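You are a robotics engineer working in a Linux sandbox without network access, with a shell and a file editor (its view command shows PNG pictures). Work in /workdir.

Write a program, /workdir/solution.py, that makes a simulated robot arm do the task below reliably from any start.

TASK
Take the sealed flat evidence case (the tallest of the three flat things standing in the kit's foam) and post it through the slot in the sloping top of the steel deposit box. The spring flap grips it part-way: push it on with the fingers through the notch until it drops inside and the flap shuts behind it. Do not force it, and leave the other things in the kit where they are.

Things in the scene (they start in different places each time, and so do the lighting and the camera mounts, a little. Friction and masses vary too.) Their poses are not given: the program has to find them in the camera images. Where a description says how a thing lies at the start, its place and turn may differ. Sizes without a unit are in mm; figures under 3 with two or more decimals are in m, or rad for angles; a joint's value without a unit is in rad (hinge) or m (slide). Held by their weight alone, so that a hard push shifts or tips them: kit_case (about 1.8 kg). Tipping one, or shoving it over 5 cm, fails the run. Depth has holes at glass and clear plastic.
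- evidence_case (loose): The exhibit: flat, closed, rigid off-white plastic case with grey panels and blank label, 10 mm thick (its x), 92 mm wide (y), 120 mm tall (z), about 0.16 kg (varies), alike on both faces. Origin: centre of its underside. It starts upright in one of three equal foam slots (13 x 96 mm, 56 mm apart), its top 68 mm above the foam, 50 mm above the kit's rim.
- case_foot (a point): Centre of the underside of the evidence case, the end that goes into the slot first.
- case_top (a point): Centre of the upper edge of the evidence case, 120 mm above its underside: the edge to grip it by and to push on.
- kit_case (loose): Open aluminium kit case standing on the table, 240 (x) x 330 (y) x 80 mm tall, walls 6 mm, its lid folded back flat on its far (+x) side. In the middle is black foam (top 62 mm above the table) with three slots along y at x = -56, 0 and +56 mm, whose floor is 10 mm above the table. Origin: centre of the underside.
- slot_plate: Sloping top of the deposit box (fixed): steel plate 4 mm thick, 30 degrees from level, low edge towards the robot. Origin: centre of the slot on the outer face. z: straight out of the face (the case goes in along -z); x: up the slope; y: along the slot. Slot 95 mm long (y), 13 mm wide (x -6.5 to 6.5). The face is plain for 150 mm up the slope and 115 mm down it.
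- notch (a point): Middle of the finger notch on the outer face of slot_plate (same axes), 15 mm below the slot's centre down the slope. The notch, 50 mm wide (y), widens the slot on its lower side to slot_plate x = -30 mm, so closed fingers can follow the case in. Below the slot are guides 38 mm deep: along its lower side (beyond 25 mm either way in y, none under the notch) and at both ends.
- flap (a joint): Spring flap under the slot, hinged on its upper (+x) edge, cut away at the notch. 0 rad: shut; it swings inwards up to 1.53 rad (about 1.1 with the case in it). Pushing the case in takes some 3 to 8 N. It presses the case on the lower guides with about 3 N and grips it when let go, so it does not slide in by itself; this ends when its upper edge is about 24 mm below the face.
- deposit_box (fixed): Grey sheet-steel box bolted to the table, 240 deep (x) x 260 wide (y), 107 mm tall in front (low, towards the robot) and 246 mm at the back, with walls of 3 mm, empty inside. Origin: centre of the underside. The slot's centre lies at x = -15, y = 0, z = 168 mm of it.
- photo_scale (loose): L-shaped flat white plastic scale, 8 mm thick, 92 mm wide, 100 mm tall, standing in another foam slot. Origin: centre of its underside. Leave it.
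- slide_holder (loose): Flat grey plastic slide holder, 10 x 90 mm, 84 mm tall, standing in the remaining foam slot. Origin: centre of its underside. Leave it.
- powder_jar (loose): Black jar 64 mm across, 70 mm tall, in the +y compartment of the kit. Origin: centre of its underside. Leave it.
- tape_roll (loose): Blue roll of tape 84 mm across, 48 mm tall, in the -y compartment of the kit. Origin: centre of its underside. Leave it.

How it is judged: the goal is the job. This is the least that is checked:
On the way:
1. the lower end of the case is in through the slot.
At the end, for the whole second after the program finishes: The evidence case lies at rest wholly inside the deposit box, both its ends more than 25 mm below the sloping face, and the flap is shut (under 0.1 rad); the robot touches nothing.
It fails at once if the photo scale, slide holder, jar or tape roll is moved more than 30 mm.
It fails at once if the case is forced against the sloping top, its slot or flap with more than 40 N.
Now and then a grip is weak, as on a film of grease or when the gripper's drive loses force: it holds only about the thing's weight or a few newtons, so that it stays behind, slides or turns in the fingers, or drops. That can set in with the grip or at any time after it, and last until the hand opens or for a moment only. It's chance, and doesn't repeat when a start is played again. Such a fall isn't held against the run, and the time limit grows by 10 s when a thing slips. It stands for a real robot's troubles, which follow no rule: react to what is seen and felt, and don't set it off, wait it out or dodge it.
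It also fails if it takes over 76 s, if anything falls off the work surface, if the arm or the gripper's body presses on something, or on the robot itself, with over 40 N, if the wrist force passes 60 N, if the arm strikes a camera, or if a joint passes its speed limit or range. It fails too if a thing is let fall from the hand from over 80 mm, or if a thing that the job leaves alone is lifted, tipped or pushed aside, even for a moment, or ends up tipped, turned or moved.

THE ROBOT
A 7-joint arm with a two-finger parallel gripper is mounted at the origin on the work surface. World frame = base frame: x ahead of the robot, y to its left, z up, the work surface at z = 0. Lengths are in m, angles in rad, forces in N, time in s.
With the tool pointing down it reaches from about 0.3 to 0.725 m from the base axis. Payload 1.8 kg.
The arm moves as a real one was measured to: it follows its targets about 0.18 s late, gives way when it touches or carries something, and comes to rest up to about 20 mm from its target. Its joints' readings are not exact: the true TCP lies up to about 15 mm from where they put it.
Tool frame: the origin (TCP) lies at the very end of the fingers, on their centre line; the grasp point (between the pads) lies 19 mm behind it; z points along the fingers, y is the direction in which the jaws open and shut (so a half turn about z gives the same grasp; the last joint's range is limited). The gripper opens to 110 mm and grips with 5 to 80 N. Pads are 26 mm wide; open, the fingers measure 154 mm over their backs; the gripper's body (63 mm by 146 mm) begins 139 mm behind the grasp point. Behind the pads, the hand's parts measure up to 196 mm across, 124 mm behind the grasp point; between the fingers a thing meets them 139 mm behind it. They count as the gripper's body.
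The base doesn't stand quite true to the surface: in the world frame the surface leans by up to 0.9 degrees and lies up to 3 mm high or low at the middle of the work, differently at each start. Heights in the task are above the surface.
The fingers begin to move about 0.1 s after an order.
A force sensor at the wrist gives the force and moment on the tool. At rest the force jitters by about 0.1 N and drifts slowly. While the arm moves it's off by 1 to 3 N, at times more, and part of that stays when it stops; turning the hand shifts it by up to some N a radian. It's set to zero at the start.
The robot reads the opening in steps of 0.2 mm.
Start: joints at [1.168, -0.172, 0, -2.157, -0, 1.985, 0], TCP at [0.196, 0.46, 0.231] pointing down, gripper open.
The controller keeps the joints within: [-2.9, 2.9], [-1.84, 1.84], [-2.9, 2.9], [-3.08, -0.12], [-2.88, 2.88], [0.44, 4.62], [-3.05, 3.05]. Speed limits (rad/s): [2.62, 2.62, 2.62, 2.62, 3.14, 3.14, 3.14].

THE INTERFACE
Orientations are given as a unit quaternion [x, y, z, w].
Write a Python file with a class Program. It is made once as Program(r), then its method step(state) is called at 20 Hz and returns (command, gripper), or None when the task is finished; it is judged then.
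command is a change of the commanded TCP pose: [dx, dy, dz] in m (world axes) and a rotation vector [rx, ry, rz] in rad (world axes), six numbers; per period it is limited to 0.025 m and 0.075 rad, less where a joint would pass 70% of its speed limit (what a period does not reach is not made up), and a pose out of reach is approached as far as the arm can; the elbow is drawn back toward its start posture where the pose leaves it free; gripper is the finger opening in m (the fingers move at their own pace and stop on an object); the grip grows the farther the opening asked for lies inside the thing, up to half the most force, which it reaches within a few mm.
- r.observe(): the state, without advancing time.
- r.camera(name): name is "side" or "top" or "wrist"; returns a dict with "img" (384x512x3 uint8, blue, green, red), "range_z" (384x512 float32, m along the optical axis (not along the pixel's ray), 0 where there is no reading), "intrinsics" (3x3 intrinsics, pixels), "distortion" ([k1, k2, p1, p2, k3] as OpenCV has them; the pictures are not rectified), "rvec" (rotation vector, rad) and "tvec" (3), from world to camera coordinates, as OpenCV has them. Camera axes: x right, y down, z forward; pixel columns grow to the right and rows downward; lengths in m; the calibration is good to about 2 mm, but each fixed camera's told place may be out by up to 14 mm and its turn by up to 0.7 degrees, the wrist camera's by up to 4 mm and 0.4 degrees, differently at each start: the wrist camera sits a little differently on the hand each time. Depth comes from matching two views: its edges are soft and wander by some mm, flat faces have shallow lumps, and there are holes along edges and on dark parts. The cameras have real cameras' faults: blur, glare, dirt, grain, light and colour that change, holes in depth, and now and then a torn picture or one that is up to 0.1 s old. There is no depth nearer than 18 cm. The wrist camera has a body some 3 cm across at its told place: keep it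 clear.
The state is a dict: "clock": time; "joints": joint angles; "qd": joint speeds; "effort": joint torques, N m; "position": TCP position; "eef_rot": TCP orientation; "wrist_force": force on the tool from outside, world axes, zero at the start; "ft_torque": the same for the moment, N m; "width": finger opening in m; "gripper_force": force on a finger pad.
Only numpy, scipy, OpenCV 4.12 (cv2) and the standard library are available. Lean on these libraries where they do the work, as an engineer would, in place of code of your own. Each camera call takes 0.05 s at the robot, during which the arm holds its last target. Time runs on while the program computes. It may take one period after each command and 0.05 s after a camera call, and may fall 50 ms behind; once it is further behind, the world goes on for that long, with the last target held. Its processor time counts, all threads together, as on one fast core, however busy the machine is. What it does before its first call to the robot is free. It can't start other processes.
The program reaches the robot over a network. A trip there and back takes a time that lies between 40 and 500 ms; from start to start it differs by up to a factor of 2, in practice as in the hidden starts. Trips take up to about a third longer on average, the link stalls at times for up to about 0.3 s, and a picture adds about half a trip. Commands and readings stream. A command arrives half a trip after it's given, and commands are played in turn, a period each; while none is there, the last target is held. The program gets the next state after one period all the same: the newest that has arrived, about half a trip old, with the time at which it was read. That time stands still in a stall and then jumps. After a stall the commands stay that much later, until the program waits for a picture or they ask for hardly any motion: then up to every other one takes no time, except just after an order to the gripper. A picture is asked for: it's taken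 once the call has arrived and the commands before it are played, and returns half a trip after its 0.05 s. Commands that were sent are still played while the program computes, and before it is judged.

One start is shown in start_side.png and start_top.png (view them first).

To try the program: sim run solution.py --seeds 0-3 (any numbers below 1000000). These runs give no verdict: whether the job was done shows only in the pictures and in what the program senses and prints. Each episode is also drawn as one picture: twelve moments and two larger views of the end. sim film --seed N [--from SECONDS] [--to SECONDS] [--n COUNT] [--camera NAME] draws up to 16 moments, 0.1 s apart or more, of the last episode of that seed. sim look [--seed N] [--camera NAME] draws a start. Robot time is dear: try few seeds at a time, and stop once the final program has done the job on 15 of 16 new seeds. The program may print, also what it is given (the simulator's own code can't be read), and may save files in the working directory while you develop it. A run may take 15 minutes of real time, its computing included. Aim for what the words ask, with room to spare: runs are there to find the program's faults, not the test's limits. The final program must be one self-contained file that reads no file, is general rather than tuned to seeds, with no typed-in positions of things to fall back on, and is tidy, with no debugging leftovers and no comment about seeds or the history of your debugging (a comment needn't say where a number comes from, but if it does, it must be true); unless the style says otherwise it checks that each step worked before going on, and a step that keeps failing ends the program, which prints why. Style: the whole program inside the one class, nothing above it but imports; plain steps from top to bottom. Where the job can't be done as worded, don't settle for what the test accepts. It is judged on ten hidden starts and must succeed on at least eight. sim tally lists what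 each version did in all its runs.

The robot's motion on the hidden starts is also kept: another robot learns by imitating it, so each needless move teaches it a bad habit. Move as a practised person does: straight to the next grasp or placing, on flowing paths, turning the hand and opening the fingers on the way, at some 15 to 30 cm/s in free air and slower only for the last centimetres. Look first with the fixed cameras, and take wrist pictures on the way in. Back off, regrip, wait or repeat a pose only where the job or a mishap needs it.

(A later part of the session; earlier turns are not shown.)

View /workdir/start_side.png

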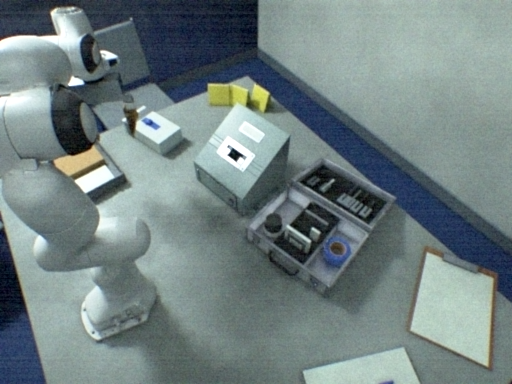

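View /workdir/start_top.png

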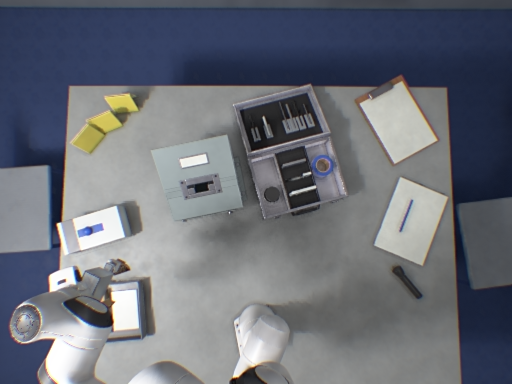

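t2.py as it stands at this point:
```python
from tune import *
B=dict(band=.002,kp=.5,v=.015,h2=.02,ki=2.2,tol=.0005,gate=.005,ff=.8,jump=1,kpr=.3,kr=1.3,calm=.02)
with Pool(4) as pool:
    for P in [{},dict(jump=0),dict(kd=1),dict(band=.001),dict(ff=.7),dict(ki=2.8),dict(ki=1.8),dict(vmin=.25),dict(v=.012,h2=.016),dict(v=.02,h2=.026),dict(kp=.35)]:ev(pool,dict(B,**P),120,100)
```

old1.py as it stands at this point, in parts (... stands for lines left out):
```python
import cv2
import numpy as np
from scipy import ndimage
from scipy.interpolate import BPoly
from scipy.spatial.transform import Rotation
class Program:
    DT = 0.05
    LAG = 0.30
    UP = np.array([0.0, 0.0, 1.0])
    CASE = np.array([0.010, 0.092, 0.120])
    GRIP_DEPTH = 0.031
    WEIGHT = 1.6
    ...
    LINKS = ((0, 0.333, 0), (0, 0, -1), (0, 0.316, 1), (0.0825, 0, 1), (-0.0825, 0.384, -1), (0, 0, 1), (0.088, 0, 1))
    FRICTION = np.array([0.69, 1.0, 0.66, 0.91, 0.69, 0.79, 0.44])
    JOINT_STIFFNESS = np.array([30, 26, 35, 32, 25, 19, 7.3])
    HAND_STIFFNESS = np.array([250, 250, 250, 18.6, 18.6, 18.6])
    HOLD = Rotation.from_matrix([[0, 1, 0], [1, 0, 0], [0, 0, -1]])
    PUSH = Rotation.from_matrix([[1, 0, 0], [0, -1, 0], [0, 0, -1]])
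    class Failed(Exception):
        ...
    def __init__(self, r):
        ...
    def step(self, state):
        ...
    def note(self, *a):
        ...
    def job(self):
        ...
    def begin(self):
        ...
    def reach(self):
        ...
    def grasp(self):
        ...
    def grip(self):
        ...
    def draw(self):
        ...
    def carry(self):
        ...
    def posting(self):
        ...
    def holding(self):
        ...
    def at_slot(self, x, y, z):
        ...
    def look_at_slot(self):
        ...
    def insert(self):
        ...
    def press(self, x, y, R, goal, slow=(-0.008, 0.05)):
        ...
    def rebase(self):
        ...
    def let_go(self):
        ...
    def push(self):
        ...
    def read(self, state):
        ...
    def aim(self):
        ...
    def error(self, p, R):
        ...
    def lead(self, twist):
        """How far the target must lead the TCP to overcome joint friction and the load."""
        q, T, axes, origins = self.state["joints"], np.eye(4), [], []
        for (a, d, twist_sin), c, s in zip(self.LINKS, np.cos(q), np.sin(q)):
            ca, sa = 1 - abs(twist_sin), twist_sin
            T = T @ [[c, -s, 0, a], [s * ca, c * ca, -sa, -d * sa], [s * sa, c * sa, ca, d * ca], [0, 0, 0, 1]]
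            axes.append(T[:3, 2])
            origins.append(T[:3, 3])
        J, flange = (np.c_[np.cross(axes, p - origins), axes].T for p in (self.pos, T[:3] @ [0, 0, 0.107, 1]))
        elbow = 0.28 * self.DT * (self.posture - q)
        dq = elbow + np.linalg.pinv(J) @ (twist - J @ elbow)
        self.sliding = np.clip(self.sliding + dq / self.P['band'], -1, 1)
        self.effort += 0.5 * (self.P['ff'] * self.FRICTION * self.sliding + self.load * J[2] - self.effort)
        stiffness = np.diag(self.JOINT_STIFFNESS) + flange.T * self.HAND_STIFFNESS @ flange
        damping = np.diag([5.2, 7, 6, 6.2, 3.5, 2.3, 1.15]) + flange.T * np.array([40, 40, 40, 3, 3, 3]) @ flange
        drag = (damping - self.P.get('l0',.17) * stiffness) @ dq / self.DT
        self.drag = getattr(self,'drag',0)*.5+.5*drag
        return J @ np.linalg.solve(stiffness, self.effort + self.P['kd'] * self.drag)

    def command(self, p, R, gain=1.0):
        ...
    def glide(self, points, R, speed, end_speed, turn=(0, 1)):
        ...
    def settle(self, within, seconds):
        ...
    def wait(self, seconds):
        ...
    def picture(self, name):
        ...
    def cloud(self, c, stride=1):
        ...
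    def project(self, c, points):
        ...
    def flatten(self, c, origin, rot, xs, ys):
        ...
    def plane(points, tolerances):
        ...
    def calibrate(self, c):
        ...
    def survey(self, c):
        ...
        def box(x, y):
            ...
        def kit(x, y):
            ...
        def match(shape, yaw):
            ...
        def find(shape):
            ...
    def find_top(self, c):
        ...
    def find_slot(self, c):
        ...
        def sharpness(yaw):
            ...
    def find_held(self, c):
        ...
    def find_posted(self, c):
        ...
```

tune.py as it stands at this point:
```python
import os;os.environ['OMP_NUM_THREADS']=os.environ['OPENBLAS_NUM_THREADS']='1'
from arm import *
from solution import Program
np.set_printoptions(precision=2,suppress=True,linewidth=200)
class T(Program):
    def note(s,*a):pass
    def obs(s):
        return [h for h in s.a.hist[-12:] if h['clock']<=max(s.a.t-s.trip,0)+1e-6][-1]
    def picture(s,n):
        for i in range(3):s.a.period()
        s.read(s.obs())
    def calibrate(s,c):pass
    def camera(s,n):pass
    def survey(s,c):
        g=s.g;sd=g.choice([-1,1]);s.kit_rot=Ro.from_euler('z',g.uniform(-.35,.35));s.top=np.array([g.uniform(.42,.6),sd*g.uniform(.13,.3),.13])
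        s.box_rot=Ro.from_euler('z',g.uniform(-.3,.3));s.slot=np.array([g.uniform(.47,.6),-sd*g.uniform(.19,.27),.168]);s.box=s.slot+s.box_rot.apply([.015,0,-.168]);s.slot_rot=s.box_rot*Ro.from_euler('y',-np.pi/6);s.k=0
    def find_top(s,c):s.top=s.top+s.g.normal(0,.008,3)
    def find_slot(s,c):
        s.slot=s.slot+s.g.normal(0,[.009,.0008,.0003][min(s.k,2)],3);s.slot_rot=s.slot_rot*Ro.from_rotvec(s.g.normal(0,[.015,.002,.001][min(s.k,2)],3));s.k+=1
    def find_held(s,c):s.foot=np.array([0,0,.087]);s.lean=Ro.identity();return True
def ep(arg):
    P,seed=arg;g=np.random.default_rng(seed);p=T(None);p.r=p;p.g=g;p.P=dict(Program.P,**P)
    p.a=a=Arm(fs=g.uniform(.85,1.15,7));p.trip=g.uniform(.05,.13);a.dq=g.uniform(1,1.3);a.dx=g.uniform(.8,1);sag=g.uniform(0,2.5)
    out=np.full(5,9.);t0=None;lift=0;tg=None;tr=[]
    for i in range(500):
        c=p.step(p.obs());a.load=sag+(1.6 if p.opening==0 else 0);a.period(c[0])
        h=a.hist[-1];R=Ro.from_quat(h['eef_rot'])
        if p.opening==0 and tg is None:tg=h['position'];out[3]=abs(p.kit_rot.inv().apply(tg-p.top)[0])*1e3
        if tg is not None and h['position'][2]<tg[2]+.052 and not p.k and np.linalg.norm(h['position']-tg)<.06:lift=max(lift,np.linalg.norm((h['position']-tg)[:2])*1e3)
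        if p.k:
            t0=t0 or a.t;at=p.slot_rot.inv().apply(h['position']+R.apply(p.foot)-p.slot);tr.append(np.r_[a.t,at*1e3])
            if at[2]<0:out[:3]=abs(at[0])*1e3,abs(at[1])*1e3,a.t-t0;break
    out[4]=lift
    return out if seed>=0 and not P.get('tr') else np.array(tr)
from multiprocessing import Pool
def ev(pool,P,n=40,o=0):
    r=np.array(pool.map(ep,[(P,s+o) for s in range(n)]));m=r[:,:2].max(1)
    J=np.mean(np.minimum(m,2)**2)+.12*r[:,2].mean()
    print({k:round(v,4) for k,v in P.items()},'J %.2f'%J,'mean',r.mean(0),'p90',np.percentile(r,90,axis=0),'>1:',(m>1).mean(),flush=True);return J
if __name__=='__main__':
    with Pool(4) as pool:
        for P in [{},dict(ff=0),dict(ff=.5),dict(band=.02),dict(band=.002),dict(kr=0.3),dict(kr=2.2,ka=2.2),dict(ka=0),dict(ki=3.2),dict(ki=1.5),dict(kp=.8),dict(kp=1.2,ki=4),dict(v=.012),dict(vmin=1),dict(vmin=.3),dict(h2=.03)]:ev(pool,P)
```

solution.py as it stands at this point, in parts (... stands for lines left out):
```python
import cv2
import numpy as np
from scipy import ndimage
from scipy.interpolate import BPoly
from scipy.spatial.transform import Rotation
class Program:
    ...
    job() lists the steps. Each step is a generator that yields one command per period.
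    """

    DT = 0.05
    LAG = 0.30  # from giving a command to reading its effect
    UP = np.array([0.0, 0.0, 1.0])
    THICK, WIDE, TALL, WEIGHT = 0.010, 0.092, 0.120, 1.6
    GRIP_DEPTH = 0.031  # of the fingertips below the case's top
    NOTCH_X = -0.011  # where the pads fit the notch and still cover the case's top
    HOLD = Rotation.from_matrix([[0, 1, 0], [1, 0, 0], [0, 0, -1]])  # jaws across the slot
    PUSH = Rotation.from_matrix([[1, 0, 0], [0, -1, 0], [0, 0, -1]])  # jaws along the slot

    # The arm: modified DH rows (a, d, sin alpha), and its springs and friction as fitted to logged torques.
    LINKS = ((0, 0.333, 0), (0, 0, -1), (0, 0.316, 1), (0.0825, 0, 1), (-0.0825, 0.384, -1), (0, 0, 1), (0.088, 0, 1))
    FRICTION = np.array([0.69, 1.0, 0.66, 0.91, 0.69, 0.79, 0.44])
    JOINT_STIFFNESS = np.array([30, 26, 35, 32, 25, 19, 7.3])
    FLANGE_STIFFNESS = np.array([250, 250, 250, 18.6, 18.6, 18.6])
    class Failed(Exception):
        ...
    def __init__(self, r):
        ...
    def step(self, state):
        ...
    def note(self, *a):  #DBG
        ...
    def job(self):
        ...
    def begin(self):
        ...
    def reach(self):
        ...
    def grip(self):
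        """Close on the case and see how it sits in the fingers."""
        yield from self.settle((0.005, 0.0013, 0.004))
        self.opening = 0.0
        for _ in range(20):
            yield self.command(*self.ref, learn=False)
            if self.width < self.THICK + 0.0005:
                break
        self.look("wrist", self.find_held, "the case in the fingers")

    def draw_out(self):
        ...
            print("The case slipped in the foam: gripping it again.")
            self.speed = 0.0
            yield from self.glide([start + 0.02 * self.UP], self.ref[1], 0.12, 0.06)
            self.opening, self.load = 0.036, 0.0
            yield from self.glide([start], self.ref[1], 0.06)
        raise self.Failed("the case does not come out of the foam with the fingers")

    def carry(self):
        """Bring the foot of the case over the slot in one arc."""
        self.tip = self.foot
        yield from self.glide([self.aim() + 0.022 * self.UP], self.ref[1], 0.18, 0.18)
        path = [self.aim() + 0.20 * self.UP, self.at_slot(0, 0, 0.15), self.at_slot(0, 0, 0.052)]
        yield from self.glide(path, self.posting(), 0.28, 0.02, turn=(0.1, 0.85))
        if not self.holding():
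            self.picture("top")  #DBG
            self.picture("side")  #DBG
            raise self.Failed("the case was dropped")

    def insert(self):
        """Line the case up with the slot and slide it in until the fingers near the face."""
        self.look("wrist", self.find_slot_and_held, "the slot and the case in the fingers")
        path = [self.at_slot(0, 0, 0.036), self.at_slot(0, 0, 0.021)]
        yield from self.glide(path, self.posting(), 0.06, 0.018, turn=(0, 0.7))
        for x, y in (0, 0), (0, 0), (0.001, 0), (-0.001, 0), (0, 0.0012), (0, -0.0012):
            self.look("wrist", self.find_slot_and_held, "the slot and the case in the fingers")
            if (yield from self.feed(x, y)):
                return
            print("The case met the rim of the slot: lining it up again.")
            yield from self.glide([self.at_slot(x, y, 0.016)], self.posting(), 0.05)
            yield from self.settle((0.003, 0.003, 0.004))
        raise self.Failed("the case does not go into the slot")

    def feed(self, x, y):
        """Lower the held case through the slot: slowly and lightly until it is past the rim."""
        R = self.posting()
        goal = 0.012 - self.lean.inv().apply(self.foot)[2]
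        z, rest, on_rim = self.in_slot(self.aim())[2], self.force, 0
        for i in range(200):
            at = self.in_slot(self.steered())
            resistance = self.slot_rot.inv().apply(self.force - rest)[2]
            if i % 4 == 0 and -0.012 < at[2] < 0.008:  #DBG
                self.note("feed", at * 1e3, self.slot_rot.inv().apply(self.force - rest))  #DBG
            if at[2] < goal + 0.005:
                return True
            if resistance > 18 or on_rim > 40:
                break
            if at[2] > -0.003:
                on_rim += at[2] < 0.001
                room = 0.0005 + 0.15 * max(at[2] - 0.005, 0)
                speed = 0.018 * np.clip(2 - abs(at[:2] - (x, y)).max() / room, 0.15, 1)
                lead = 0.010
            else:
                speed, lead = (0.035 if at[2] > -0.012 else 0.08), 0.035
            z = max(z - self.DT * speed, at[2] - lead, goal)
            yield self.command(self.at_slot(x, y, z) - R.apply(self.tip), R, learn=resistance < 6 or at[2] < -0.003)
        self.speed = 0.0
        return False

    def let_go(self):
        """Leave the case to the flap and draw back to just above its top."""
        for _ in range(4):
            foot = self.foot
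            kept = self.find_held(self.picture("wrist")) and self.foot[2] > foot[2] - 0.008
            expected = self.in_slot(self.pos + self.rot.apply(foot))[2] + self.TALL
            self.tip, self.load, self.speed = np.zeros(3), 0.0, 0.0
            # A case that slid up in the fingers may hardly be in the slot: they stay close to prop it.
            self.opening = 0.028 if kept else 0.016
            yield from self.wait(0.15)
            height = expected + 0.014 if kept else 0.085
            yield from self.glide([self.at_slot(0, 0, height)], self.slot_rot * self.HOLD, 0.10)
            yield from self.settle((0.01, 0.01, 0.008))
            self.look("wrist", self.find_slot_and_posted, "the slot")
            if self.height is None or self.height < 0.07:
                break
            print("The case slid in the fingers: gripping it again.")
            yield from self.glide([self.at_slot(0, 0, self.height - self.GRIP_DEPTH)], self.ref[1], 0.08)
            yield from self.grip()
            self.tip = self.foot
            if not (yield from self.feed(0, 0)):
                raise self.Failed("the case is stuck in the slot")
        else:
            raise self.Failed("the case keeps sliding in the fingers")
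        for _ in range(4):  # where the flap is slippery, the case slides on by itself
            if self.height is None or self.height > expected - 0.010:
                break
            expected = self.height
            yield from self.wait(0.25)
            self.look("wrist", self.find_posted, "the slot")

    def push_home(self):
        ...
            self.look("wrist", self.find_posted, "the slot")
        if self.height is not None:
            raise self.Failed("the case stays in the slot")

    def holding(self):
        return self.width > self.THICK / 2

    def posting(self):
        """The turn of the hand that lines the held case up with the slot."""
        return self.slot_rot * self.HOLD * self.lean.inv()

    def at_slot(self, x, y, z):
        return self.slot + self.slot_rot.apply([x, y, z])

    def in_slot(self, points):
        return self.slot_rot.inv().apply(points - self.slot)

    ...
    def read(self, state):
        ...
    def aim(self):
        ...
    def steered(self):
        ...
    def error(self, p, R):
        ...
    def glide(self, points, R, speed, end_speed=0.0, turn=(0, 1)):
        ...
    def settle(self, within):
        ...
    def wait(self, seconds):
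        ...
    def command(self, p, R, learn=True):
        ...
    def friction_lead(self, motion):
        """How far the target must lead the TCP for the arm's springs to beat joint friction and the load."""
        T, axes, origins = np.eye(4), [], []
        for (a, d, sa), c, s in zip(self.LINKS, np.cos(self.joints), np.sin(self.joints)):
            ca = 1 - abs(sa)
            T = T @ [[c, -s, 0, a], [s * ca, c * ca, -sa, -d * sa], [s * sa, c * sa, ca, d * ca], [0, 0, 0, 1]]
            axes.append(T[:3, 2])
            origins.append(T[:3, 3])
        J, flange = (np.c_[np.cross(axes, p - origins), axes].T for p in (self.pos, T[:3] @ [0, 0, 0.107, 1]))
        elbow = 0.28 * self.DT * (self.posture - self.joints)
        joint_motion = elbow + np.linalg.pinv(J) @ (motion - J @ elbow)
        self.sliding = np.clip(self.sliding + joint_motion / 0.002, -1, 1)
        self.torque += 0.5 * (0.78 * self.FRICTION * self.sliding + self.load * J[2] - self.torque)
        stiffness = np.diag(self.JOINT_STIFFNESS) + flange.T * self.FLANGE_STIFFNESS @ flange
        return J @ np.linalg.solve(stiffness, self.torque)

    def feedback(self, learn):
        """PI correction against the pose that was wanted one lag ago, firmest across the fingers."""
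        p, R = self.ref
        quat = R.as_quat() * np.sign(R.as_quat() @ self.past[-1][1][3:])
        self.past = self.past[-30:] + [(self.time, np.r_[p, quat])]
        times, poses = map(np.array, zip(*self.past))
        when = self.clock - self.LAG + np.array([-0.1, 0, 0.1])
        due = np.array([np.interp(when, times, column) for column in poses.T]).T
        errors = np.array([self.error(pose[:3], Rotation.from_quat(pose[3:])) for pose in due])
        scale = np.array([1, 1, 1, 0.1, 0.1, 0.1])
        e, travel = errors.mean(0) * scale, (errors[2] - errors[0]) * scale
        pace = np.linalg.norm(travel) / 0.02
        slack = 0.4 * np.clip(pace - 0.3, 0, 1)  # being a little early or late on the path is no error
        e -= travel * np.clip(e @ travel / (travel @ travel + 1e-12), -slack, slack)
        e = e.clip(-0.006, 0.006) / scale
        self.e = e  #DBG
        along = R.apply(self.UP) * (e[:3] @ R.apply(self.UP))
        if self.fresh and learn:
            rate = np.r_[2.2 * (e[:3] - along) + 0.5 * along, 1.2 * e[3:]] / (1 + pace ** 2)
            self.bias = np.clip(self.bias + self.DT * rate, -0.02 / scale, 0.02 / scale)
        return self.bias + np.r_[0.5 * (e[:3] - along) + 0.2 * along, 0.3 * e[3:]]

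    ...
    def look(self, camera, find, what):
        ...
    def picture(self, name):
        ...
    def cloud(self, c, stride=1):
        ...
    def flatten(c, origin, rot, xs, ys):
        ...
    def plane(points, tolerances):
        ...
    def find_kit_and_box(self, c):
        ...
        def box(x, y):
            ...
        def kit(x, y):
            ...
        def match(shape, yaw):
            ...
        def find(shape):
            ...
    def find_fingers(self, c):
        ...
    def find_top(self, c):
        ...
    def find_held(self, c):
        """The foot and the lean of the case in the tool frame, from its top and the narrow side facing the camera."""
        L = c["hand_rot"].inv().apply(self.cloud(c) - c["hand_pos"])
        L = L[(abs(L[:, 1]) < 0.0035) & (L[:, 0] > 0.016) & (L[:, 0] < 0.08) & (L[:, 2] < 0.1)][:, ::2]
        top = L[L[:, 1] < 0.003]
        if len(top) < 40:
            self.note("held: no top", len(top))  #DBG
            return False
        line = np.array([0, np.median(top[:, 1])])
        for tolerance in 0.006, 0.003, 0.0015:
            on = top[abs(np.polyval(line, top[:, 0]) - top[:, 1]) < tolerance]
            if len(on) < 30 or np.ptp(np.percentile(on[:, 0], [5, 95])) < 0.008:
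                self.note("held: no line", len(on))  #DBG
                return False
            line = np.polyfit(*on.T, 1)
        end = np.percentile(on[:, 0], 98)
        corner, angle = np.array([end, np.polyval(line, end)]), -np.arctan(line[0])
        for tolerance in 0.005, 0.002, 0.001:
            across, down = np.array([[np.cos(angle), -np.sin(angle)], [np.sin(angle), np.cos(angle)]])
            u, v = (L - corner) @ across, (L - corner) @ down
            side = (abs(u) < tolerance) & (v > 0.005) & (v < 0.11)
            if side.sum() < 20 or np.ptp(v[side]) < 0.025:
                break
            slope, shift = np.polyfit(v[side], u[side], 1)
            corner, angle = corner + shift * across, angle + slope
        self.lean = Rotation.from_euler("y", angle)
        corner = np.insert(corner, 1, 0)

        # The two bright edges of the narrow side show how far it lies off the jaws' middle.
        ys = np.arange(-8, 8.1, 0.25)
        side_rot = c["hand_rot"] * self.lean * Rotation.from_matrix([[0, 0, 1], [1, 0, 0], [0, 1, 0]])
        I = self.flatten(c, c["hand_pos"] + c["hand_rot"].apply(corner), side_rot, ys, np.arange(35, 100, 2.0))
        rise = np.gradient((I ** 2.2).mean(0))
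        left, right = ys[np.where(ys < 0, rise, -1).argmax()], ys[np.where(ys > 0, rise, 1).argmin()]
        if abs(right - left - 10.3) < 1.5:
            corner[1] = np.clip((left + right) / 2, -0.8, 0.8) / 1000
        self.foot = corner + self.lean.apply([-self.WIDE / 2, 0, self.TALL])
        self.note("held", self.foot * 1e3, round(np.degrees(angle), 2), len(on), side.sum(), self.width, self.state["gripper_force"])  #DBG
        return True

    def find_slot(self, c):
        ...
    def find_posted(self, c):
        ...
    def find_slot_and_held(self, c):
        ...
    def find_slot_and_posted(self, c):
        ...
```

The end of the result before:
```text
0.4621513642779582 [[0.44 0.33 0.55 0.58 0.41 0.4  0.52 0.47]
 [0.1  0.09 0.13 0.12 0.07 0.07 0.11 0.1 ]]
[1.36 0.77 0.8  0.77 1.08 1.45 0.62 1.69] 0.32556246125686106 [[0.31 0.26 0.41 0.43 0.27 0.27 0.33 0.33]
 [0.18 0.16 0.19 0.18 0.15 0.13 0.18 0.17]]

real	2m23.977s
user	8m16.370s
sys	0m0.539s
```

```bash
cd /workdir; python3 - <<'E'
s=open('solution.py').read()
a=s.index("    def carry(self)");b=s.index("    def let_go(self)")
s=s[:a]+'''    def carry(self):
        """Bring the case over the slot in one arc."""
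        self.tip = self.corner
        yield from self.glide([self.aim() + 0.022 * self.UP], self.ref[1], 0.18, 0.18)
        end, R = self.entry(self.P['h1'])
        yield from self.glide([self.aim() + 0.20 * self.UP, self.entry(0.15)[0], end], R, 0.28, 0.02, turn=(0.1, 0.85))
        if not self.holding():
            self.picture("top")  #DBG
            self.picture("side")  #DBG
            raise self.Failed("the case was dropped")

    def insert(self):
        """Line the case up with the slot and slide it in until the fingers near the face."""
        self.look("wrist", self.find_slot_and_held, "the slot and the case in the fingers")
        end, R = self.entry(self.P['h2'])
        yield from self.glide([self.entry(0.04)[0], end], R, self.P['v2'], self.P['v'], turn=(0, 0.7))
        for x in 0, 0, 0.001, -0.001, 0, 0.0015, -0.0015:
            self.look("wrist", self.find_slot_and_held, "the slot and the case in the fingers")
            if (yield from self.feed(x)):
                return
            print("The case met the rim of the slot: lining it up again.")
            yield from self.glide([self.entry(0.028)[0]], self.entry(0.028)[1], 0.07)
            yield from self.settle((0.004, 0.004, 0.006))
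        raise self.Failed("the case does not go into the slot")

    def entry(self, z, roll=0.105):
        """The place of the leading corner and the turn of the hand, with that corner z above the face.

        The case is rolled so that one corner enters first, well short of the slot's end. It slants on
        to that end, which leaves the other corner room to follow, and then the case is straightened.
        """
        y = self.WIDE / 2 + np.interp(z, (-0.03, -0.01, 0.03), (0.0005, 0.0015, -0.0125))
        roll = Rotation.from_euler("x", -np.interp(z, (-0.03, -0.01), (0, roll)))
        return self.at_slot(0, y, z), self.slot_rot * roll * self.HOLD * self.lean.inv()

    def feed(self, x, roll=0.105):
        """Lower the held case through the slot, at a steady creep until it is past the rim."""
        goal = 0.012 - self.lean.inv().apply(self.foot)[2]
        z, reached, rest, on_rim = self.in_slot(self.aim())[2], np.inf, self.force, 0
        for i in range(160):
            at = self.in_slot(self.steered())
            resistance = self.slot_rot.inv().apply(self.force - rest)[2]
            if i % 3 == 0 and -0.03 < at[2] < 0.005:  #DBG
                self.note("feed", (at - (0, 0.046, 0)) * 1e3, self.slot_rot.inv().apply(self.force - rest))  #DBG
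            if at[2] < goal + 0.005:
                return True
            on_rim = on_rim + 1 if -0.0035 < at[2] < 0.003 and resistance > 3 else 0
            if resistance > 18 or on_rim > 4:
                break
            speed = np.interp(at[2], (-0.025, -0.012, -0.003), (0.08, 0.035, self.P['v']))
            z = max(z - self.DT * speed, at[2] - 0.035, goal)
            reached = min(reached, at[2] - 0.006)
            point, R = self.entry(reached, roll)
            yield self.command(point + self.slot_rot.apply([x, 0, z - reached]) - R.apply(self.tip), R)
        self.speed = 0.0
        return False

'''+s[b:]
s=s.replace("            self.tip = self.foot\n            if not (yield from self.feed(0, 0)):","            self.tip = self.corner\n            if not (yield from self.feed(0, roll=0)):")
s=s.replace("        self.tip = self.foot\n        return True","        self.tip = self.corner\n        return True")
s=s.replace("        self.foot = corner + self.lean.apply([-self.WIDE / 2, 0, self.TALL])\n","        self.corner = corner + self.lean.apply([0, 0, self.TALL])\n        self.foot = self.corner - self.lean.apply([self.WIDE / 2, 0, 0])\n")
a=s.index("    def posting(self)");b=s.index("    def at_slot")
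s=s[:a]+s[b:]
s=s.replace("    DT = 0.05\n","    P=dict(band=.002,ff=.78,ki=2.2,kr=1.2,ka=.5,kp=.5,kpr=.3,h1=.052,h2=.024,v=.02,v2=.06)\n    DT = 0.05\n")
s=s.replace("joint_motion / 0.002","joint_motion / self.P['band']").replace("0.78 * self.FRICTION","self.P['ff'] * self.FRICTION").replace("2.2 * (e[:3] - along) + 0.5 * along, 1.2 * e[3:]","self.P['ki'] * (e[:3] - along) + self.P['ka'] * along, self.P['kr'] * e[3:]").replace("0.5 * (e[:3] - along) + 0.2 * along, 0.3 * e[3:]","self.P['kp'] * (e[:3] - along) + 0.2 * along, self.P['kpr'] * e[3:]")
s=s.replace("(0.005, 0.0013, 0.004)","(0.005, 0.0015, 0.009)").replace("GRIP_DEPTH = 0.031","GRIP_DEPTH = 0.029")
open('solution.py','w').write(s)

t=open('tune.py').read()
t=t.replace("def calibrate(s,c):pass","def find_fingers(s,c):return True").replace("def survey(s,c)","def find_kit_and_box(s,c)").replace("s.k=0\n","s.k=0;return True\n").replace(".008,3)\n",".008,3);return True\n").replace("s.k+=1","s.k+=1;return True").replace("s.foot=np.array([0,0,.087]);","s.foot=np.array([0,0,.087]);s.corner=s.foot+[.046,0,0];")
t=t.replace("p.trip=g.uniform(.05,.13);a.dq=g.uniform(1,1.3);a.dx=g.uniform(.8,1);sag=g.uniform(0,2.5)","u=g.uniform(.2,1);a.dq,a.dx,a.ms,a.dw,a.ks,a.kx,fs=np.array([1.2,.9,1,1,1,1,1])*(1-u)+u*np.array([1.36,.77,.8,.77,1.08,1.45,.7]);a.f*=fs;p.trip=g.uniform(.07,.13)+.07*u;sag=g.uniform(0.5,2.5)")
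t=t.replace("R.apply(p.foot)-p.slot);","R.apply(p.corner)-p.slot)-[0,.044,0];").replace("m=r[:,:2].max(1)","m=np.maximum(r[:,0],r[:,1]/2.5)").replace("print({k:round(v,4) for k,v in P.items()},","print(name,").replace("o=0):","o=0,name=''):")
open('tune.py','w').write(t)
E
cat > t2.py <<'E'
from tune import *
B=dict()
with Pool(4) as pool:
    for P in [{},dict(kp=.25),dict(kp=0,ki=1.8),dict(kp=.25,ki=1.6),dict(kp=.25,ki=2.8),dict(kp=.25,ff=.6),dict(kp=.25,ff=.45),dict(kp=.25,band=.005),dict(kp=.25,kpr=0,kr=.6),dict(kp=.25,kr=2),dict(kp=.25,ka=1.2),dict(kp=.25,h2=.03),dict(kp=.25,v=.015),dict(kp=.25,v2=.04)]:ev(pool,dict(B,**P),100,100,P)
E
time python3 t2.py
```

```text
{} J 0.53 mean [0.37 0.32 2.06 0.94 5.42] p90 [0.93 0.64 2.25 1.78 7.49] >1: 0.07
{'kp': 0.25} J 0.59 mean [0.41 0.43 2.07 0.98 5.67] p90 [1.03 0.87 2.25 1.8  7.94] >1: 0.12
{'kp': 0, 'ki': 1.8} J 0.81 mean [0.51 0.57 2.06 1.02 5.43] p90 [1.4  1.29 2.25 1.87 7.99] >1: 0.18
{'kp': 0.25, 'ki': 1.6} J 0.49 mean [0.32 0.38 2.06 1.04 5.22] p90 [0.72 0.83 2.25 1.93 7.32] >1: 0.05
{'kp': 0.25, 'ki': 2.8} J 0.79 mean [0.52 0.51 2.08 0.93 6.11] p90 [1.27 1.35 2.25 1.84 8.53] >1: 0.16
{'kp': 0.25, 'ff': 0.6} J 0.56 mean [0.36 0.37 2.09 0.88 6.54] p90 [0.84 0.72 2.3  1.83 8.41] >1: 0.07
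{'kp': 0.25, 'ff': 0.45} J 0.71 mean [0.43 0.33 2.1  0.85 7.39] p90 [1.21 0.72 2.3  1.63 9.3 ] >1: 0.14
{'kp': 0.25, 'band': 0.005} J 0.96 mean [0.59 0.5  2.06 0.96 5.67] p90 [1.62 1.07 2.25 1.69 8.04] >1: 0.22
{'kp': 0.25, 'kpr': 0, 'kr': 0.6} J 0.61 mean [0.44 0.39 2.06 1.07 5.87] p90 [0.92 0.94 2.25 2.08 8.  ] >1: 0.1
{'kp': 0.25, 'kr': 2} J 0.60 mean [0.4  0.45 2.07 0.98 5.63] p90 [1.04 1.04 2.25 1.77 7.85] >1: 0.12
{'kp': 0.25, 'ka': 1.2} J 0.61 mean [0.41 0.38 2.07 0.93 5.59] p90 [1.   0.82 2.25 1.72 7.91] >1: 0.1
{'kp': 0.25, 'h2': 0.03} J 0.65 mean [0.39 0.36 2.27 0.98 5.67] p90 [0.94 0.8  2.45 1.8  7.94] >1: 0.09
{'kp': 0.25, 'v': 0.015} J 0.63 mean [0.39 0.7  2.48 0.98 5.67] p90 [0.89 1.19 2.65 1.8  7.94] >1: 0.08
{'kp': 0.25, 'v2': 0.04} J 0.70 mean [0.45 0.4  2.29 0.98 5.67] p90 [1.05 0.83 2.55 1.8  7.94] >1: 0.13

real	2m7.841s
user	7m50.945s
sys	0m0.214s
```

```bash
cd /workdir; cat > t2.py <<'E'
from tune import *
B=dict(kp=.35,ki=1.6,ff=.72,band=.0012)
with Pool(4) as pool:
    for P in [{},dict(band=.0006),dict(band=.002),dict(ki=1.3),dict(ki=1.9,kp=.45),dict(kp=.5),dict(ff=.62),dict(ff=.82),dict(v=.025,h2=.03),dict(v2=.08),dict(h1=.045),dict(h1=.065)]:ev(pool,dict(B,**P),120,300,P)
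E
time python3 t2.py
```

```text
{} J 0.53 mean [0.38 0.33 2.06 0.89 5.1 ] p90 [0.81 0.68 2.25 1.99 7.29] >1: 0.05
{'band': 0.0006} J 0.53 mean [0.38 0.34 2.06 0.93 5.12] p90 [0.85 0.7  2.25 2.08 7.21] >1: 0.075
{'band': 0.002} J 0.59 mean [0.41 0.35 2.06 0.91 5.12] p90 [0.96 0.77 2.25 1.9  7.4 ] >1: 0.075
{'ki': 1.3} J 0.53 mean [0.41 0.35 2.05 0.92 4.87] p90 [0.79 0.71 2.25 1.9  6.74] >1: 0.05
{'ki': 1.9, 'kp': 0.45} J 0.56 mean [0.38 0.31 2.06 0.87 5.21] p90 [0.87 0.69 2.25 1.88 7.39] >1: 0.06666666666666667
{'kp': 0.5} J 0.55 mean [0.4  0.34 2.06 0.85 4.99] p90 [0.91 0.69 2.25 1.66 7.05] >1: 0.06666666666666667
{'ff': 0.62} J 0.46 mean [0.33 0.29 2.07 0.89 5.52] p90 [0.8  0.57 2.25 1.88 7.25] >1: 0.041666666666666664
{'ff': 0.82} J 0.62 mean [0.44 0.39 2.05 0.93 4.81] p90 [1.05 0.79 2.2  1.91 7.32] >1: 0.11666666666666667
{'v': 0.025, 'h2': 0.03} J 0.57 mean [0.41 0.43 1.95 0.89 5.1 ] p90 [0.91 0.88 2.15 1.99 7.29] >1: 0.09166666666666666
{'v2': 0.08} J 0.54 mean [0.4  0.33 1.97 0.89 5.1 ] p90 [0.92 0.71 2.1  1.99 7.29] >1: 0.06666666666666667
{'h1': 0.045} J 0.53 mean [0.4  0.37 1.98 0.89 5.1 ] p90 [0.9  0.73 2.15 1.99 7.29] >1: 0.05
{'h1': 0.065} J 0.53 mean [0.35 0.32 2.24 0.89 5.1 ] p90 [0.82 0.67 2.45 1.99 7.29] >1: 0.05

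real	2m6.665s
user	7m42.376s
sys	0m0.207s
```

```bash
cd /workdir; python3 - <<'E'
s=open('solution.py').read()
import re
s=re.sub(r"    P=dict\(.*\n","",s)
for k,v in dict(band=0.0012,ff=0.62,ki=1.7,kr=1.2,ka=0.7,kp=0.35,kpr=0.3,h1=0.052,h2=0.024,v=0.02,v2=0.07).items():s=s.replace("self.P['%s']"%k,str(v))
s=s.replace("return self.at_slot(0, y, z), self.slot_rot","return self.at_slot(-0.0003, y, z), self.slot_rot")
open('solution.py','w').write(s)
E
cat solution.py wrap.txt > dev.py; sim run dev.py --seeds 10-17 > l2.txt; grep -v "push\|settle\|mount\|survey\|drawn" l2.txt | cut -c1-120
```

```text
seed 10: ran (20.07 s, 0.14 s of it while the program computed)
  peaks (forces smoothed over 0.04 s; joint_speed as a share of its limit): {'wrist_N': 3.17, 'joint_speed': 0.4}
  printed:
    2.97 top 1085 [  7.8476 -50.3587  37.6125   3.9655] -1.0140317260599037
    4.42 held [ 0.0202 -0.375  86.0335] -0.03 641 210 0.008029 39.997785378568125
    5.33 held [-0.0246 -0.8    86.1532] 0.05 635 265 0.008029 39.99716025782546
    8.18 slot 0.98 [ -3.851  -10.1269   3.6715] [-0.3121  0.6574  1.5239] -0.4
    8.18 held [-0.0533 -0.5    85.9574] -0.08 633 258 0.008029 39.99721443243999
    8.85 slot 0.97 [-0.2221  0.5743 -0.0839] [0.0818 0.0302 0.1328] -0.4
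    8.85 held [ 0.6785 -0.625  86.3139] 0.35 636 267 0.008029 39.997191705274986
    10.35 feed [-0.1244 -2.4645  2.0634] [ 0.9522 -0.0812  0.0707]
    10.50 feed [-0.195  -1.133  -1.0197] [ 1.1739 -0.6406 -0.02  ]
    10.65 feed [-0.2462  0.2042 -4.2395] [ 0.5224 -0.3194  0.408 ]
    10.80 feed [ 0.0791 -0.3052 -5.6492] [ 0.6547 -0.4219  3.5128]
    10.95 feed [ 0.2045 -0.2795 -7.3519] [ 0.5832 -0.1427  4.0427]
    11.10 feed [ -0.0865  -0.7761 -12.1288] [0.8734 0.2512 4.9703]
    11.25 feed [  0.0059  -0.5576 -16.6996] [ 0.5962 -0.1373  3.8558]
    11.40 feed [ -0.3576  -0.769  -22.3031] [1.0987 0.2026 3.3526]
    11.55 feed [ -0.7722   0.4802 -29.1134] [1.4895 1.1557 1.6285]
    12.26 held [ 1.7074  0.     86.3665] 0.91 643 179 0.008029 40.01383715425618
    13.62 slot 0.97 [-0.7023  1.0101  0.4947] [-0.1314  0.0895  0.0721] -0.3
    13.62 posted 1326 [40.3157 43.9497] 2
    15.53 posted 3208 [13.2597 43.5012] 2
    18.69 posted 8 [-36.7124  23.3125] 370
    The case is in the box and the flap is shut.
    file 3202
seed 11: ran (23.68 s, 0.15 s of it while the program computed)
  peaks (forces smoothed over 0.04 s; joint_speed as a share of its limit): {'wrist_N': 7.28, 'joint_speed': 0.35}
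  printed:
    2.71 top 1081 [ 26.2803 -34.4921  52.8216  -0.4738] -0.06755033044681756
    4.83 held [-2.2778 -0.375  87.7323] -0.15 558 213 0.008029 39.99126557179867
    5.57 held [-1.8671  0.125  87.8305] 0.16 554 256 0.008029 39.98801029287279
    8.44 slot 0.98 [ 7.8888 -0.9719 -0.3152] [-1.2752 -1.3129  0.7455] -0.4
    8.44 held [-1.5063  0.     87.9025] 0.31 557 261 0.008029 39.99529376004561
    9.18 slot 0.98 [-0.5342  1.0696  0.1288] [0.0609 0.1115 0.1   ] 0.2
    9.18 held [-1.7935  0.     87.6535] 0.0 561 261 0.008029 39.99553354788077
    10.53 feed [ 2.4701 -4.4347  3.6204] [ 0.1388  0.8802 -0.4177]
    10.68 feed [ 1.8396 -2.6277  0.0713] [-0.0011  0.56    0.3491]
    10.83 feed [ 2.6224 -2.9898 -0.8763] [-0.885  -0.0296  4.1662]
    The case met the rim of the slot: lining it up again.
    12.06 slot 0.98 [-0.2632  0.1612  0.2768] [ 0.0115  0.0092 -0.0392] -0.3
    12.06 held [-1.653   0.     87.8266] 0.25 561 271 0.008029 39.99950591365575
    13.43 feed [-2.5072 -2.4257  4.9547] [ 0.309   0.2308 -1.2145]
    13.58 feed [-2.1315 -2.2269  2.707 ] [ 0.0033 -0.385  -0.3116]
    13.73 feed [-1.5889 -1.544  -0.1844] [ 0.0661 -0.1311 -0.5527]
    13.88 feed [-1.1871 -0.6568 -3.2457] [ 0.3254  0.2663 -1.1836]
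    14.03 feed [-0.7856 -0.167  -5.8041] [-0.1932  0.1223  2.4338]
    14.18 feed [-0.625  -0.3579 -7.0028] [-0.8243 -0.521   2.8051]
    14.33 feed [-0.3255 -0.0512 -8.5674] [-1.2522 -0.9159  3.0997]
    14.48 feed [ -0.2146   0.2434 -11.4738] [-1.4083 -0.0612  3.9601]
    14.63 feed [ -1.3801   0.5436 -16.3351] [-0.4389  1.1073  2.7327]
    14.78 feed [ -1.5386  -0.2129 -21.4906] [-0.5625  0.8502  2.0585]
    14.93 feed [ -1.9208  -0.8339 -27.1142] [-0.8336  1.0265  1.0455]
    15.87 held [-0.6466  0.     88.1839] 0.79 557 175 0.008029 40.0097587329401
    17.06 slot 0.98 [-1.0061  0.379  -0.0257] [-0.2517 -0.0342  0.1268] -0.3
    17.06 posted 1364 [35.047  39.4526] 10
    19.07 posted 2862 [11.7991 39.2181] 44
    22.27 posted 16 [-19.5899  31.4381] 359
    The case is in the box and the flap is shut.
    file 40627
seed 12: ran (23.7 s, 0.05 s of it while the program computed)
  peaks (forces smoothed over 0.04 s; joint_speed as a share of its limit): {'wrist_N': 4.94, 'joint_speed': 0.41}
  printed:
    4.01 top 1107 [  3.4492 -58.9973  28.5134  10.9855] -1.2310013360624061
    5.55 held [-2.5939  0.     85.6854] -1.45 668 115 0.009330999999999999 10.747895389795303
    6.30 held [ -3.46     0.     118.5874] -1.18 426 83 0.000434 0.0
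    The case slipped in the foam: gripping it again.
    8.30 held [-3.2145  0.8    87.4528] -1.55 627 104 0.0078119999999999995 39.972965480163225
    9.03 held [-3.5147  0.25   87.3826] -1.61 627 132 0.0078119999999999995 39.96926041162283
    11.93 slot 0.95 [  1.2626 -10.5141  11.6254] [-0.3404 -1.452   1.0224] -0.4
    11.93 held [-3.4707  0.25   87.287 ] -1.65 636 122 0.0078119999999999995 39.97901213274645
    12.51 slot 0.93 [-0.7404  0.3126 -0.18  ] [ 0.0276  0.057  -0.15  ] -0.3
    12.51 held [-3.7452 -0.125  87.0594] -1.86 626 122 0.0078119999999999995 39.9790682712387
    13.86 feed [-0.0941 -3.8811  3.881 ] [ 0.4235 -0.5055  0.4758]
    14.01 feed [-0.4752 -2.9828  0.4249] [ 0.4065 -0.4319 -0.2316]
    14.16 feed [-0.8875 -2.0613 -2.9621] [ 0.2049 -0.1374  0.0004]
    14.31 feed [-1.1956 -1.2382 -6.1276] [-0.3976 -1.2021  2.4158]
    14.47 feed [-0.448  -0.1466 -7.1195] [-0.1204 -1.0782  3.4035]
    14.62 feed [ 0.2563  1.6698 -7.7997] [-0.7397 -0.743   3.5217]
    14.77 feed [  1.5352   1.6266 -10.2435] [-0.9602 -2.0929  5.4781]
    14.92 feed [  1.0385   1.3964 -14.4691] [-1.9007 -1.4866  5.1491]
    15.07 feed [ -0.5493   1.2867 -21.9756] [-1.3983 -1.8573  2.6453]
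    15.22 feed [ -0.5865   1.2459 -29.2914] [-1.0025 -0.0323  0.9132]
    16.05 held [-3.4977  0.     87.4304] -1.61 620 94 0.0078119999999999995 39.99755946741061
    17.23 slot 0.93 [-1.8723  0.5046 -0.2982] [-0.0313  0.0896  0.2281] -0.1
    17.23 posted 1202 [37.6039 40.4567] 1
    19.17 posted 3027 [13.0248 40.1743] 3
    22.36 posted 6 [-26.9021  28.0767] 342
    The case is in the box and the flap is shut.
    file 23353
seed 13: ran (20.65 s, 0.05 s of it while the program computed)
  peaks (forces smoothed over 0.04 s; joint_speed as a share of its limit): {'wrist_N': 6.1, 'joint_speed': 0.42}
  printed:
    3.54 top 1050 [ -7.4154 -58.4878  29.7056   4.9835] -1.0890049710360814
    5.05 held [ 0.5815  0.     86.157 ] -0.28 641 143 0.008029 39.98947737486105
    5.75 held [-0.4147  0.25   86.4157] -0.72 647 141 0.008029 39.99856380928577
    8.49 slot 0.98 [-3.6375 -8.3704 14.9123] [ 0.1631 -0.6353  0.8772] 0.2
    8.49 held [-0.4271 -0.125  86.1311] -0.83 638 136 0.008029 39.99932960219667
    9.04 slot 0.98 [-0.456  -0.1682 -0.3076] [ 0.0595  0.0029 -0.011 ] 0.2
    9.04 held [-0.4318  0.25   86.0739] -0.84 653 151 0.008029 39.999292457951015
    10.40 feed [-1.3495 -4.4435  2.6346] [-0.0857 -0.7372  0.5975]
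    10.55 feed [-1.183  -3.2672 -0.4415] [-0.2329 -0.5887  1.0006]
    10.70 feed [-0.6952 -1.8087 -3.3571] [ 0.1745 -0.0436  0.6486]
    10.85 feed [-0.2156 -0.42   -5.7917] [-0.4334 -0.8142  2.7503]
    11.00 feed [ 0.5274  1.3827 -6.0915] [-1.4096 -1.7814  4.4339]
    11.15 feed [ 0.7954  1.1314 -6.4373] [-1.6344 -1.4758  5.0689]
    11.30 feed [ 0.7395  0.904  -8.5576] [-1.5223 -1.1789  6.7877]
    11.45 feed [  0.2055   0.669  -12.9312] [-1.9295 -1.4464  6.0036]
    11.60 feed [ -2.1824   0.2688 -20.4327] [-2.5014 -1.1488  3.6318]
    11.75 feed [ -2.2595   0.2763 -28.506 ] [-2.5955 -0.7348  1.7503]
    12.53 held [ 3.3126  0.     87.46  ] 1.21 651 94 0.008029 40.00115947048471
    14.10 slot 0.98 [-2.7158  0.3195  0.3301] [-0.0851  0.0804 -0.1   ] -0.2
    14.10 posted 1320 [39.4066 41.8251] 1
    16.02 posted 3011 [12.799  41.4988] 5
    19.32 posted 12 [-33.2871  31.047 ] 304
    The case is in the box and the flap is shut.
    file 41337
seed 14: ran (20.61 s, 0.14 s of it while the program computed)
  peaks (forces smoothed over 0.04 s; joint_speed as a share of its limit): {'wrist_N': 3.99, 'joint_speed': 0.41}
  printed:
    3.82 top 1095 [  5.0634 -61.6126  26.0268   6.6959] -0.9665861714090495
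    5.42 held [-3.3272  0.     85.6102] -1.57 620 111 0.008029 39.99935397539048
    6.16 held [-3.2538 -0.625  85.4721] -1.52 612 141 0.008029 39.99799934949124
    8.72 slot 0.98 [  1.7767 -19.6098   7.3624] [-1.0532 -1.1139  0.5601] -0.1
    8.72 held [-3.1676 -0.125  85.4448] -1.46 621 154 0.008029 39.99910139957592
    9.47 slot 0.97 [-0.7475  0.48   -0.1717] [0.1155 0.0872 0.0555] 0.0
    9.47 held [-3.5827 -0.125  85.2092] -1.71 616 144 0.008029 39.999054509706866
    10.83 feed [-0.7628 -3.6204  2.583 ] [-0.374  -0.1012 -0.2564]
    10.98 feed [-0.4601 -2.4721 -0.3458] [-0.219   0.2573 -0.1307]
    11.13 feed [-0.374  -1.2574 -3.4089] [-0.1605  0.0479  0.2479]
    11.28 feed [-0.0476 -0.5234 -5.901 ] [-1.1508 -0.8509  2.7878]
    11.43 feed [ 0.1074 -0.3731 -7.0146] [-1.4215 -0.728   3.2904]
    11.58 feed [ 0.9635 -0.1457 -8.7433] [-1.4102 -0.929   4.2692]
    11.73 feed [  1.2107   0.365  -12.8222] [-2.3619 -0.7615  4.7856]
    11.88 feed [ -0.5354   0.8201 -18.3537] [-2.0268  0.0666  3.5428]
    12.03 feed [ -0.6811   0.4977 -24.8236] [-1.956   0.5669  2.2135]
    12.91 held [-1.3385  0.     86.2465] -0.52 622 103 0.008029 40.00018378948994
    14.12 slot 0.97 [-1.541   0.8279 -0.0989] [-0.1194  0.0109 -0.0392] -0.3
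    14.12 posted 393 [1.5805 2.9051] 0
    14.55 posted 357 [-6.5889 -5.2414] 165
    16.68 posted 500 [-6.3623 -5.2079] 429
    19.21 posted 10 [-23.4839  34.3473] 349
    The case is in the box and the flap is shut.
    file 12394
seed 15: ran (20.53 s, 0.1 s of it while the program computed)
  peaks (forces smoothed over 0.04 s; joint_speed as a share of its limit): {'wrist_N': 3.66, 'joint_speed': 0.39}
  printed:
    2.88 top 1056 [ 15.6548 -48.4318  38.1048   7.586 ] -0.8064285385100054
    4.65 held [ 1.0363 -0.25   86.8915] 0.45 619 194 0.008029 39.99213270594737
    5.38 held [ 0.0807  0.     86.7207] 0.01 618 235 0.0078119999999999995 39.997268534580144
    8.30 slot 0.98 [ -7.8891 -16.8321   8.4789] [ 0.683 -0.356  3.276] 0.1
    8.30 held [-0.1411  0.375  86.396 ] -0.32 633 225 0.0078119999999999995 39.99882908626205
    9.04 slot 0.98 [-0.8885  0.2909 -0.358 ] [-0.004  -0.0368 -0.1057] -0.1
    9.04 held [ 0.2085  0.125  86.5472] -0.08 619 227 0.0078119999999999995 39.998719305267514
    10.54 feed [-0.4616 -3.9782  1.7144] [0.0855 0.6399 0.1849]
    10.69 feed [-0.1804 -3.0251 -1.3565] [ 0.2126  0.4886 -0.2063]
    10.84 feed [ 0.1234 -1.2792 -4.1177] [ 0.3405  0.7491 -0.0119]
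    10.99 feed [ 0.4064 -0.3679 -6.0223] [-0.5763  0.2805  2.6753]
    11.14 feed [ 0.4849 -0.5092 -7.7129] [-0.6407 -0.1099  3.5633]
    11.29 feed [ 0.5885 -0.1261 -9.6724] [-0.1576  0.2131  3.9227]
    11.44 feed [  0.1968   1.1557 -12.4714] [-0.4097 -0.3699  3.5571]
    11.59 feed [  0.1083   0.9996 -15.588 ] [ 0.5249 -0.008   4.6242]
    11.74 feed [ -0.0701   0.6417 -19.5807] [ 0.6593 -0.3592  3.5337]
    11.89 feed [ -0.2478   0.8437 -25.2124] [ 0.522  -0.6589  2.5455]
    12.96 held [ 0.3232 -0.25   86.3892] -0.06 631 131 0.0078119999999999995 39.999825708136996
    14.17 slot 0.98 [-0.6549  0.5571  0.1768] [-0.1969  0.0542  0.0113] -0.2
    14.17 posted 1223 [35.8452 39.1175] 6
    16.12 posted 2885 [12.3117 38.4928] 11
    19.20 posted 14 [-31.2504  24.4268] 325
    The case is in the box and the flap is shut.
    file 36051
seed 16: ran (21.05 s, 0.06 s of it while the program computed)
  peaks (forces smoothed over 0.04 s; joint_speed as a share of its limit): {'wrist_N': 4.36, 'joint_speed': 0.37}
  printed:
    3.95 top 1083 [ 11.5839 -40.2241  47.3426  10.4133] -0.3506312255095461
    5.45 held [ 0.5479  0.5    85.9041] -1.17 667 111 0.008029 39.998185693202686
    6.17 held [ 0.1371  0.375  85.7026] -1.46 685 137 0.008029 39.998469186739385
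    9.02 slot 0.95 [8.0979 2.0643 8.5851] [-0.7944 -0.7512  1.5026] -0.1
    9.02 held [-0.4327  0.25   85.4801] -1.74 673 128 0.008029 39.99840413536731
    9.68 slot 0.97 [-0.5182  0.6459 -0.2044] [ 0.0418  0.0331 -0.15  ] -0.3
    9.68 held [-0.6723  0.75   85.4614] -1.86 670 131 0.008029 39.99857360850001
    11.03 feed [-0.7134 -2.928   2.466 ] [-0.6764 -0.1955  0.1149]
    11.18 feed [-0.5998 -1.4336 -0.1696] [-0.2273  0.4292  0.2912]
    11.33 feed [-0.0012 -0.4567 -2.7342] [ 0.11    0.0021 -0.3611]
    11.48 feed [ 0.4255  0.2639 -5.6286] [-0.3097 -0.2171  2.0521]
    11.63 feed [ 0.7446  0.02   -7.1381] [-0.6964 -0.5077  3.6509]
    11.78 feed [ 1.1594  0.1335 -8.5893] [-0.8761 -1.022   4.1619]
    11.93 feed [  1.6906   0.1036 -11.8794] [-1.3106 -0.0753  5.0069]
    12.08 feed [ -0.0213   1.1664 -17.6001] [-1.2347 -0.5253  4.7625]
    12.23 feed [ -0.1555   0.9414 -23.3189] [-1.2535  0.291   4.2613]
    13.23 held [ 3.9953  0.5    87.5294] 0.9 669 99 0.008029 39.99172174426349
    14.47 slot 0.97 [-1.2067  1.3967 -0.416 ] [ 0.0337 -0.0186 -0.1443] -0.4
    14.47 posted 1297 [43.7524 46.5138] 0
    16.42 posted 3181 [14.238  46.0964] 2
    19.71 posted 17 [-30.8256  29.2855] 334
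    The case is in the box and the flap is shut.
    file 40573
seed 17: ran (19.68 s, 0.08 s of it while the program computed)
  peaks (forces smoothed over 0.04 s; joint_speed as a share of its limit): {'wrist_N': 4.02, 'joint_speed': 0.38}
  printed:
    2.82 top 1081 [ 24.8382 -60.5255  27.8657   9.8842] -0.5752886393115064
    4.50 held [ 3.1972 -0.75   86.6236] 0.12 671 120 0.0078119999999999995 39.996190032697996
    5.19 held [ 2.5174 -0.25   87.0681] -0.15 673 142 0.0078119999999999995 39.9976205983603
    7.81 slot 0.98 [  4.3282 -17.8793   4.8541] [-0.8871 -0.6901  0.05  ] 0.1
    7.81 held [ 2.2769  0.75   86.4955] -0.47 671 134 0.0078119999999999995 39.99836123532987
    8.58 slot 0.98 [-0.719   0.8264 -0.2508] [ 0.0956  0.0519 -0.05  ] -0.1
    8.58 held [ 2.1019 -0.375  86.3704] -0.54 673 123 0.0078119999999999995 39.998399904907274
    10.08 feed [ 0.2592 -1.089   3.048 ] [0.1098 0.7613 0.3904]
    10.23 feed [-0.2274 -0.6821 -0.4888] [0.3325 0.6389 0.8312]
    10.38 feed [-0.4881 -0.4496 -4.0596] [ 0.1865 -0.3485  1.2384]
    10.53 feed [-0.1917 -1.5175 -6.5568] [-0.6247 -0.2104  3.7769]
    10.68 feed [-0.2809 -1.381  -8.3195] [-0.9344 -0.045   4.657 ]
    10.83 feed [ -0.4256  -1.2863 -11.8269] [-1.2184  0.1854  5.4636]
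    10.98 feed [ -2.0626  -0.8982 -17.1322] [0.5085 1.2707 4.1215]
    11.13 feed [ -1.9777  -0.7727 -22.4957] [-0.0984  0.7076  2.7204]
    11.94 held [ 6.4265  0.     87.7313] 1.82 677 96 0.008029 39.994560483846726
    13.14 slot 0.98 [-1.1928  0.2539  0.1027] [-0.1286  0.0905  0.0281] -0.5
    13.14 posted 1407 [39.3501 44.8069] 0
    15.13 posted 3088 [13.5822 44.4506] 50
    18.36 posted 9 [ 3.6093 23.0538] 329
    The case is in the box and the flap is shut.
    file 44150
8 run
```

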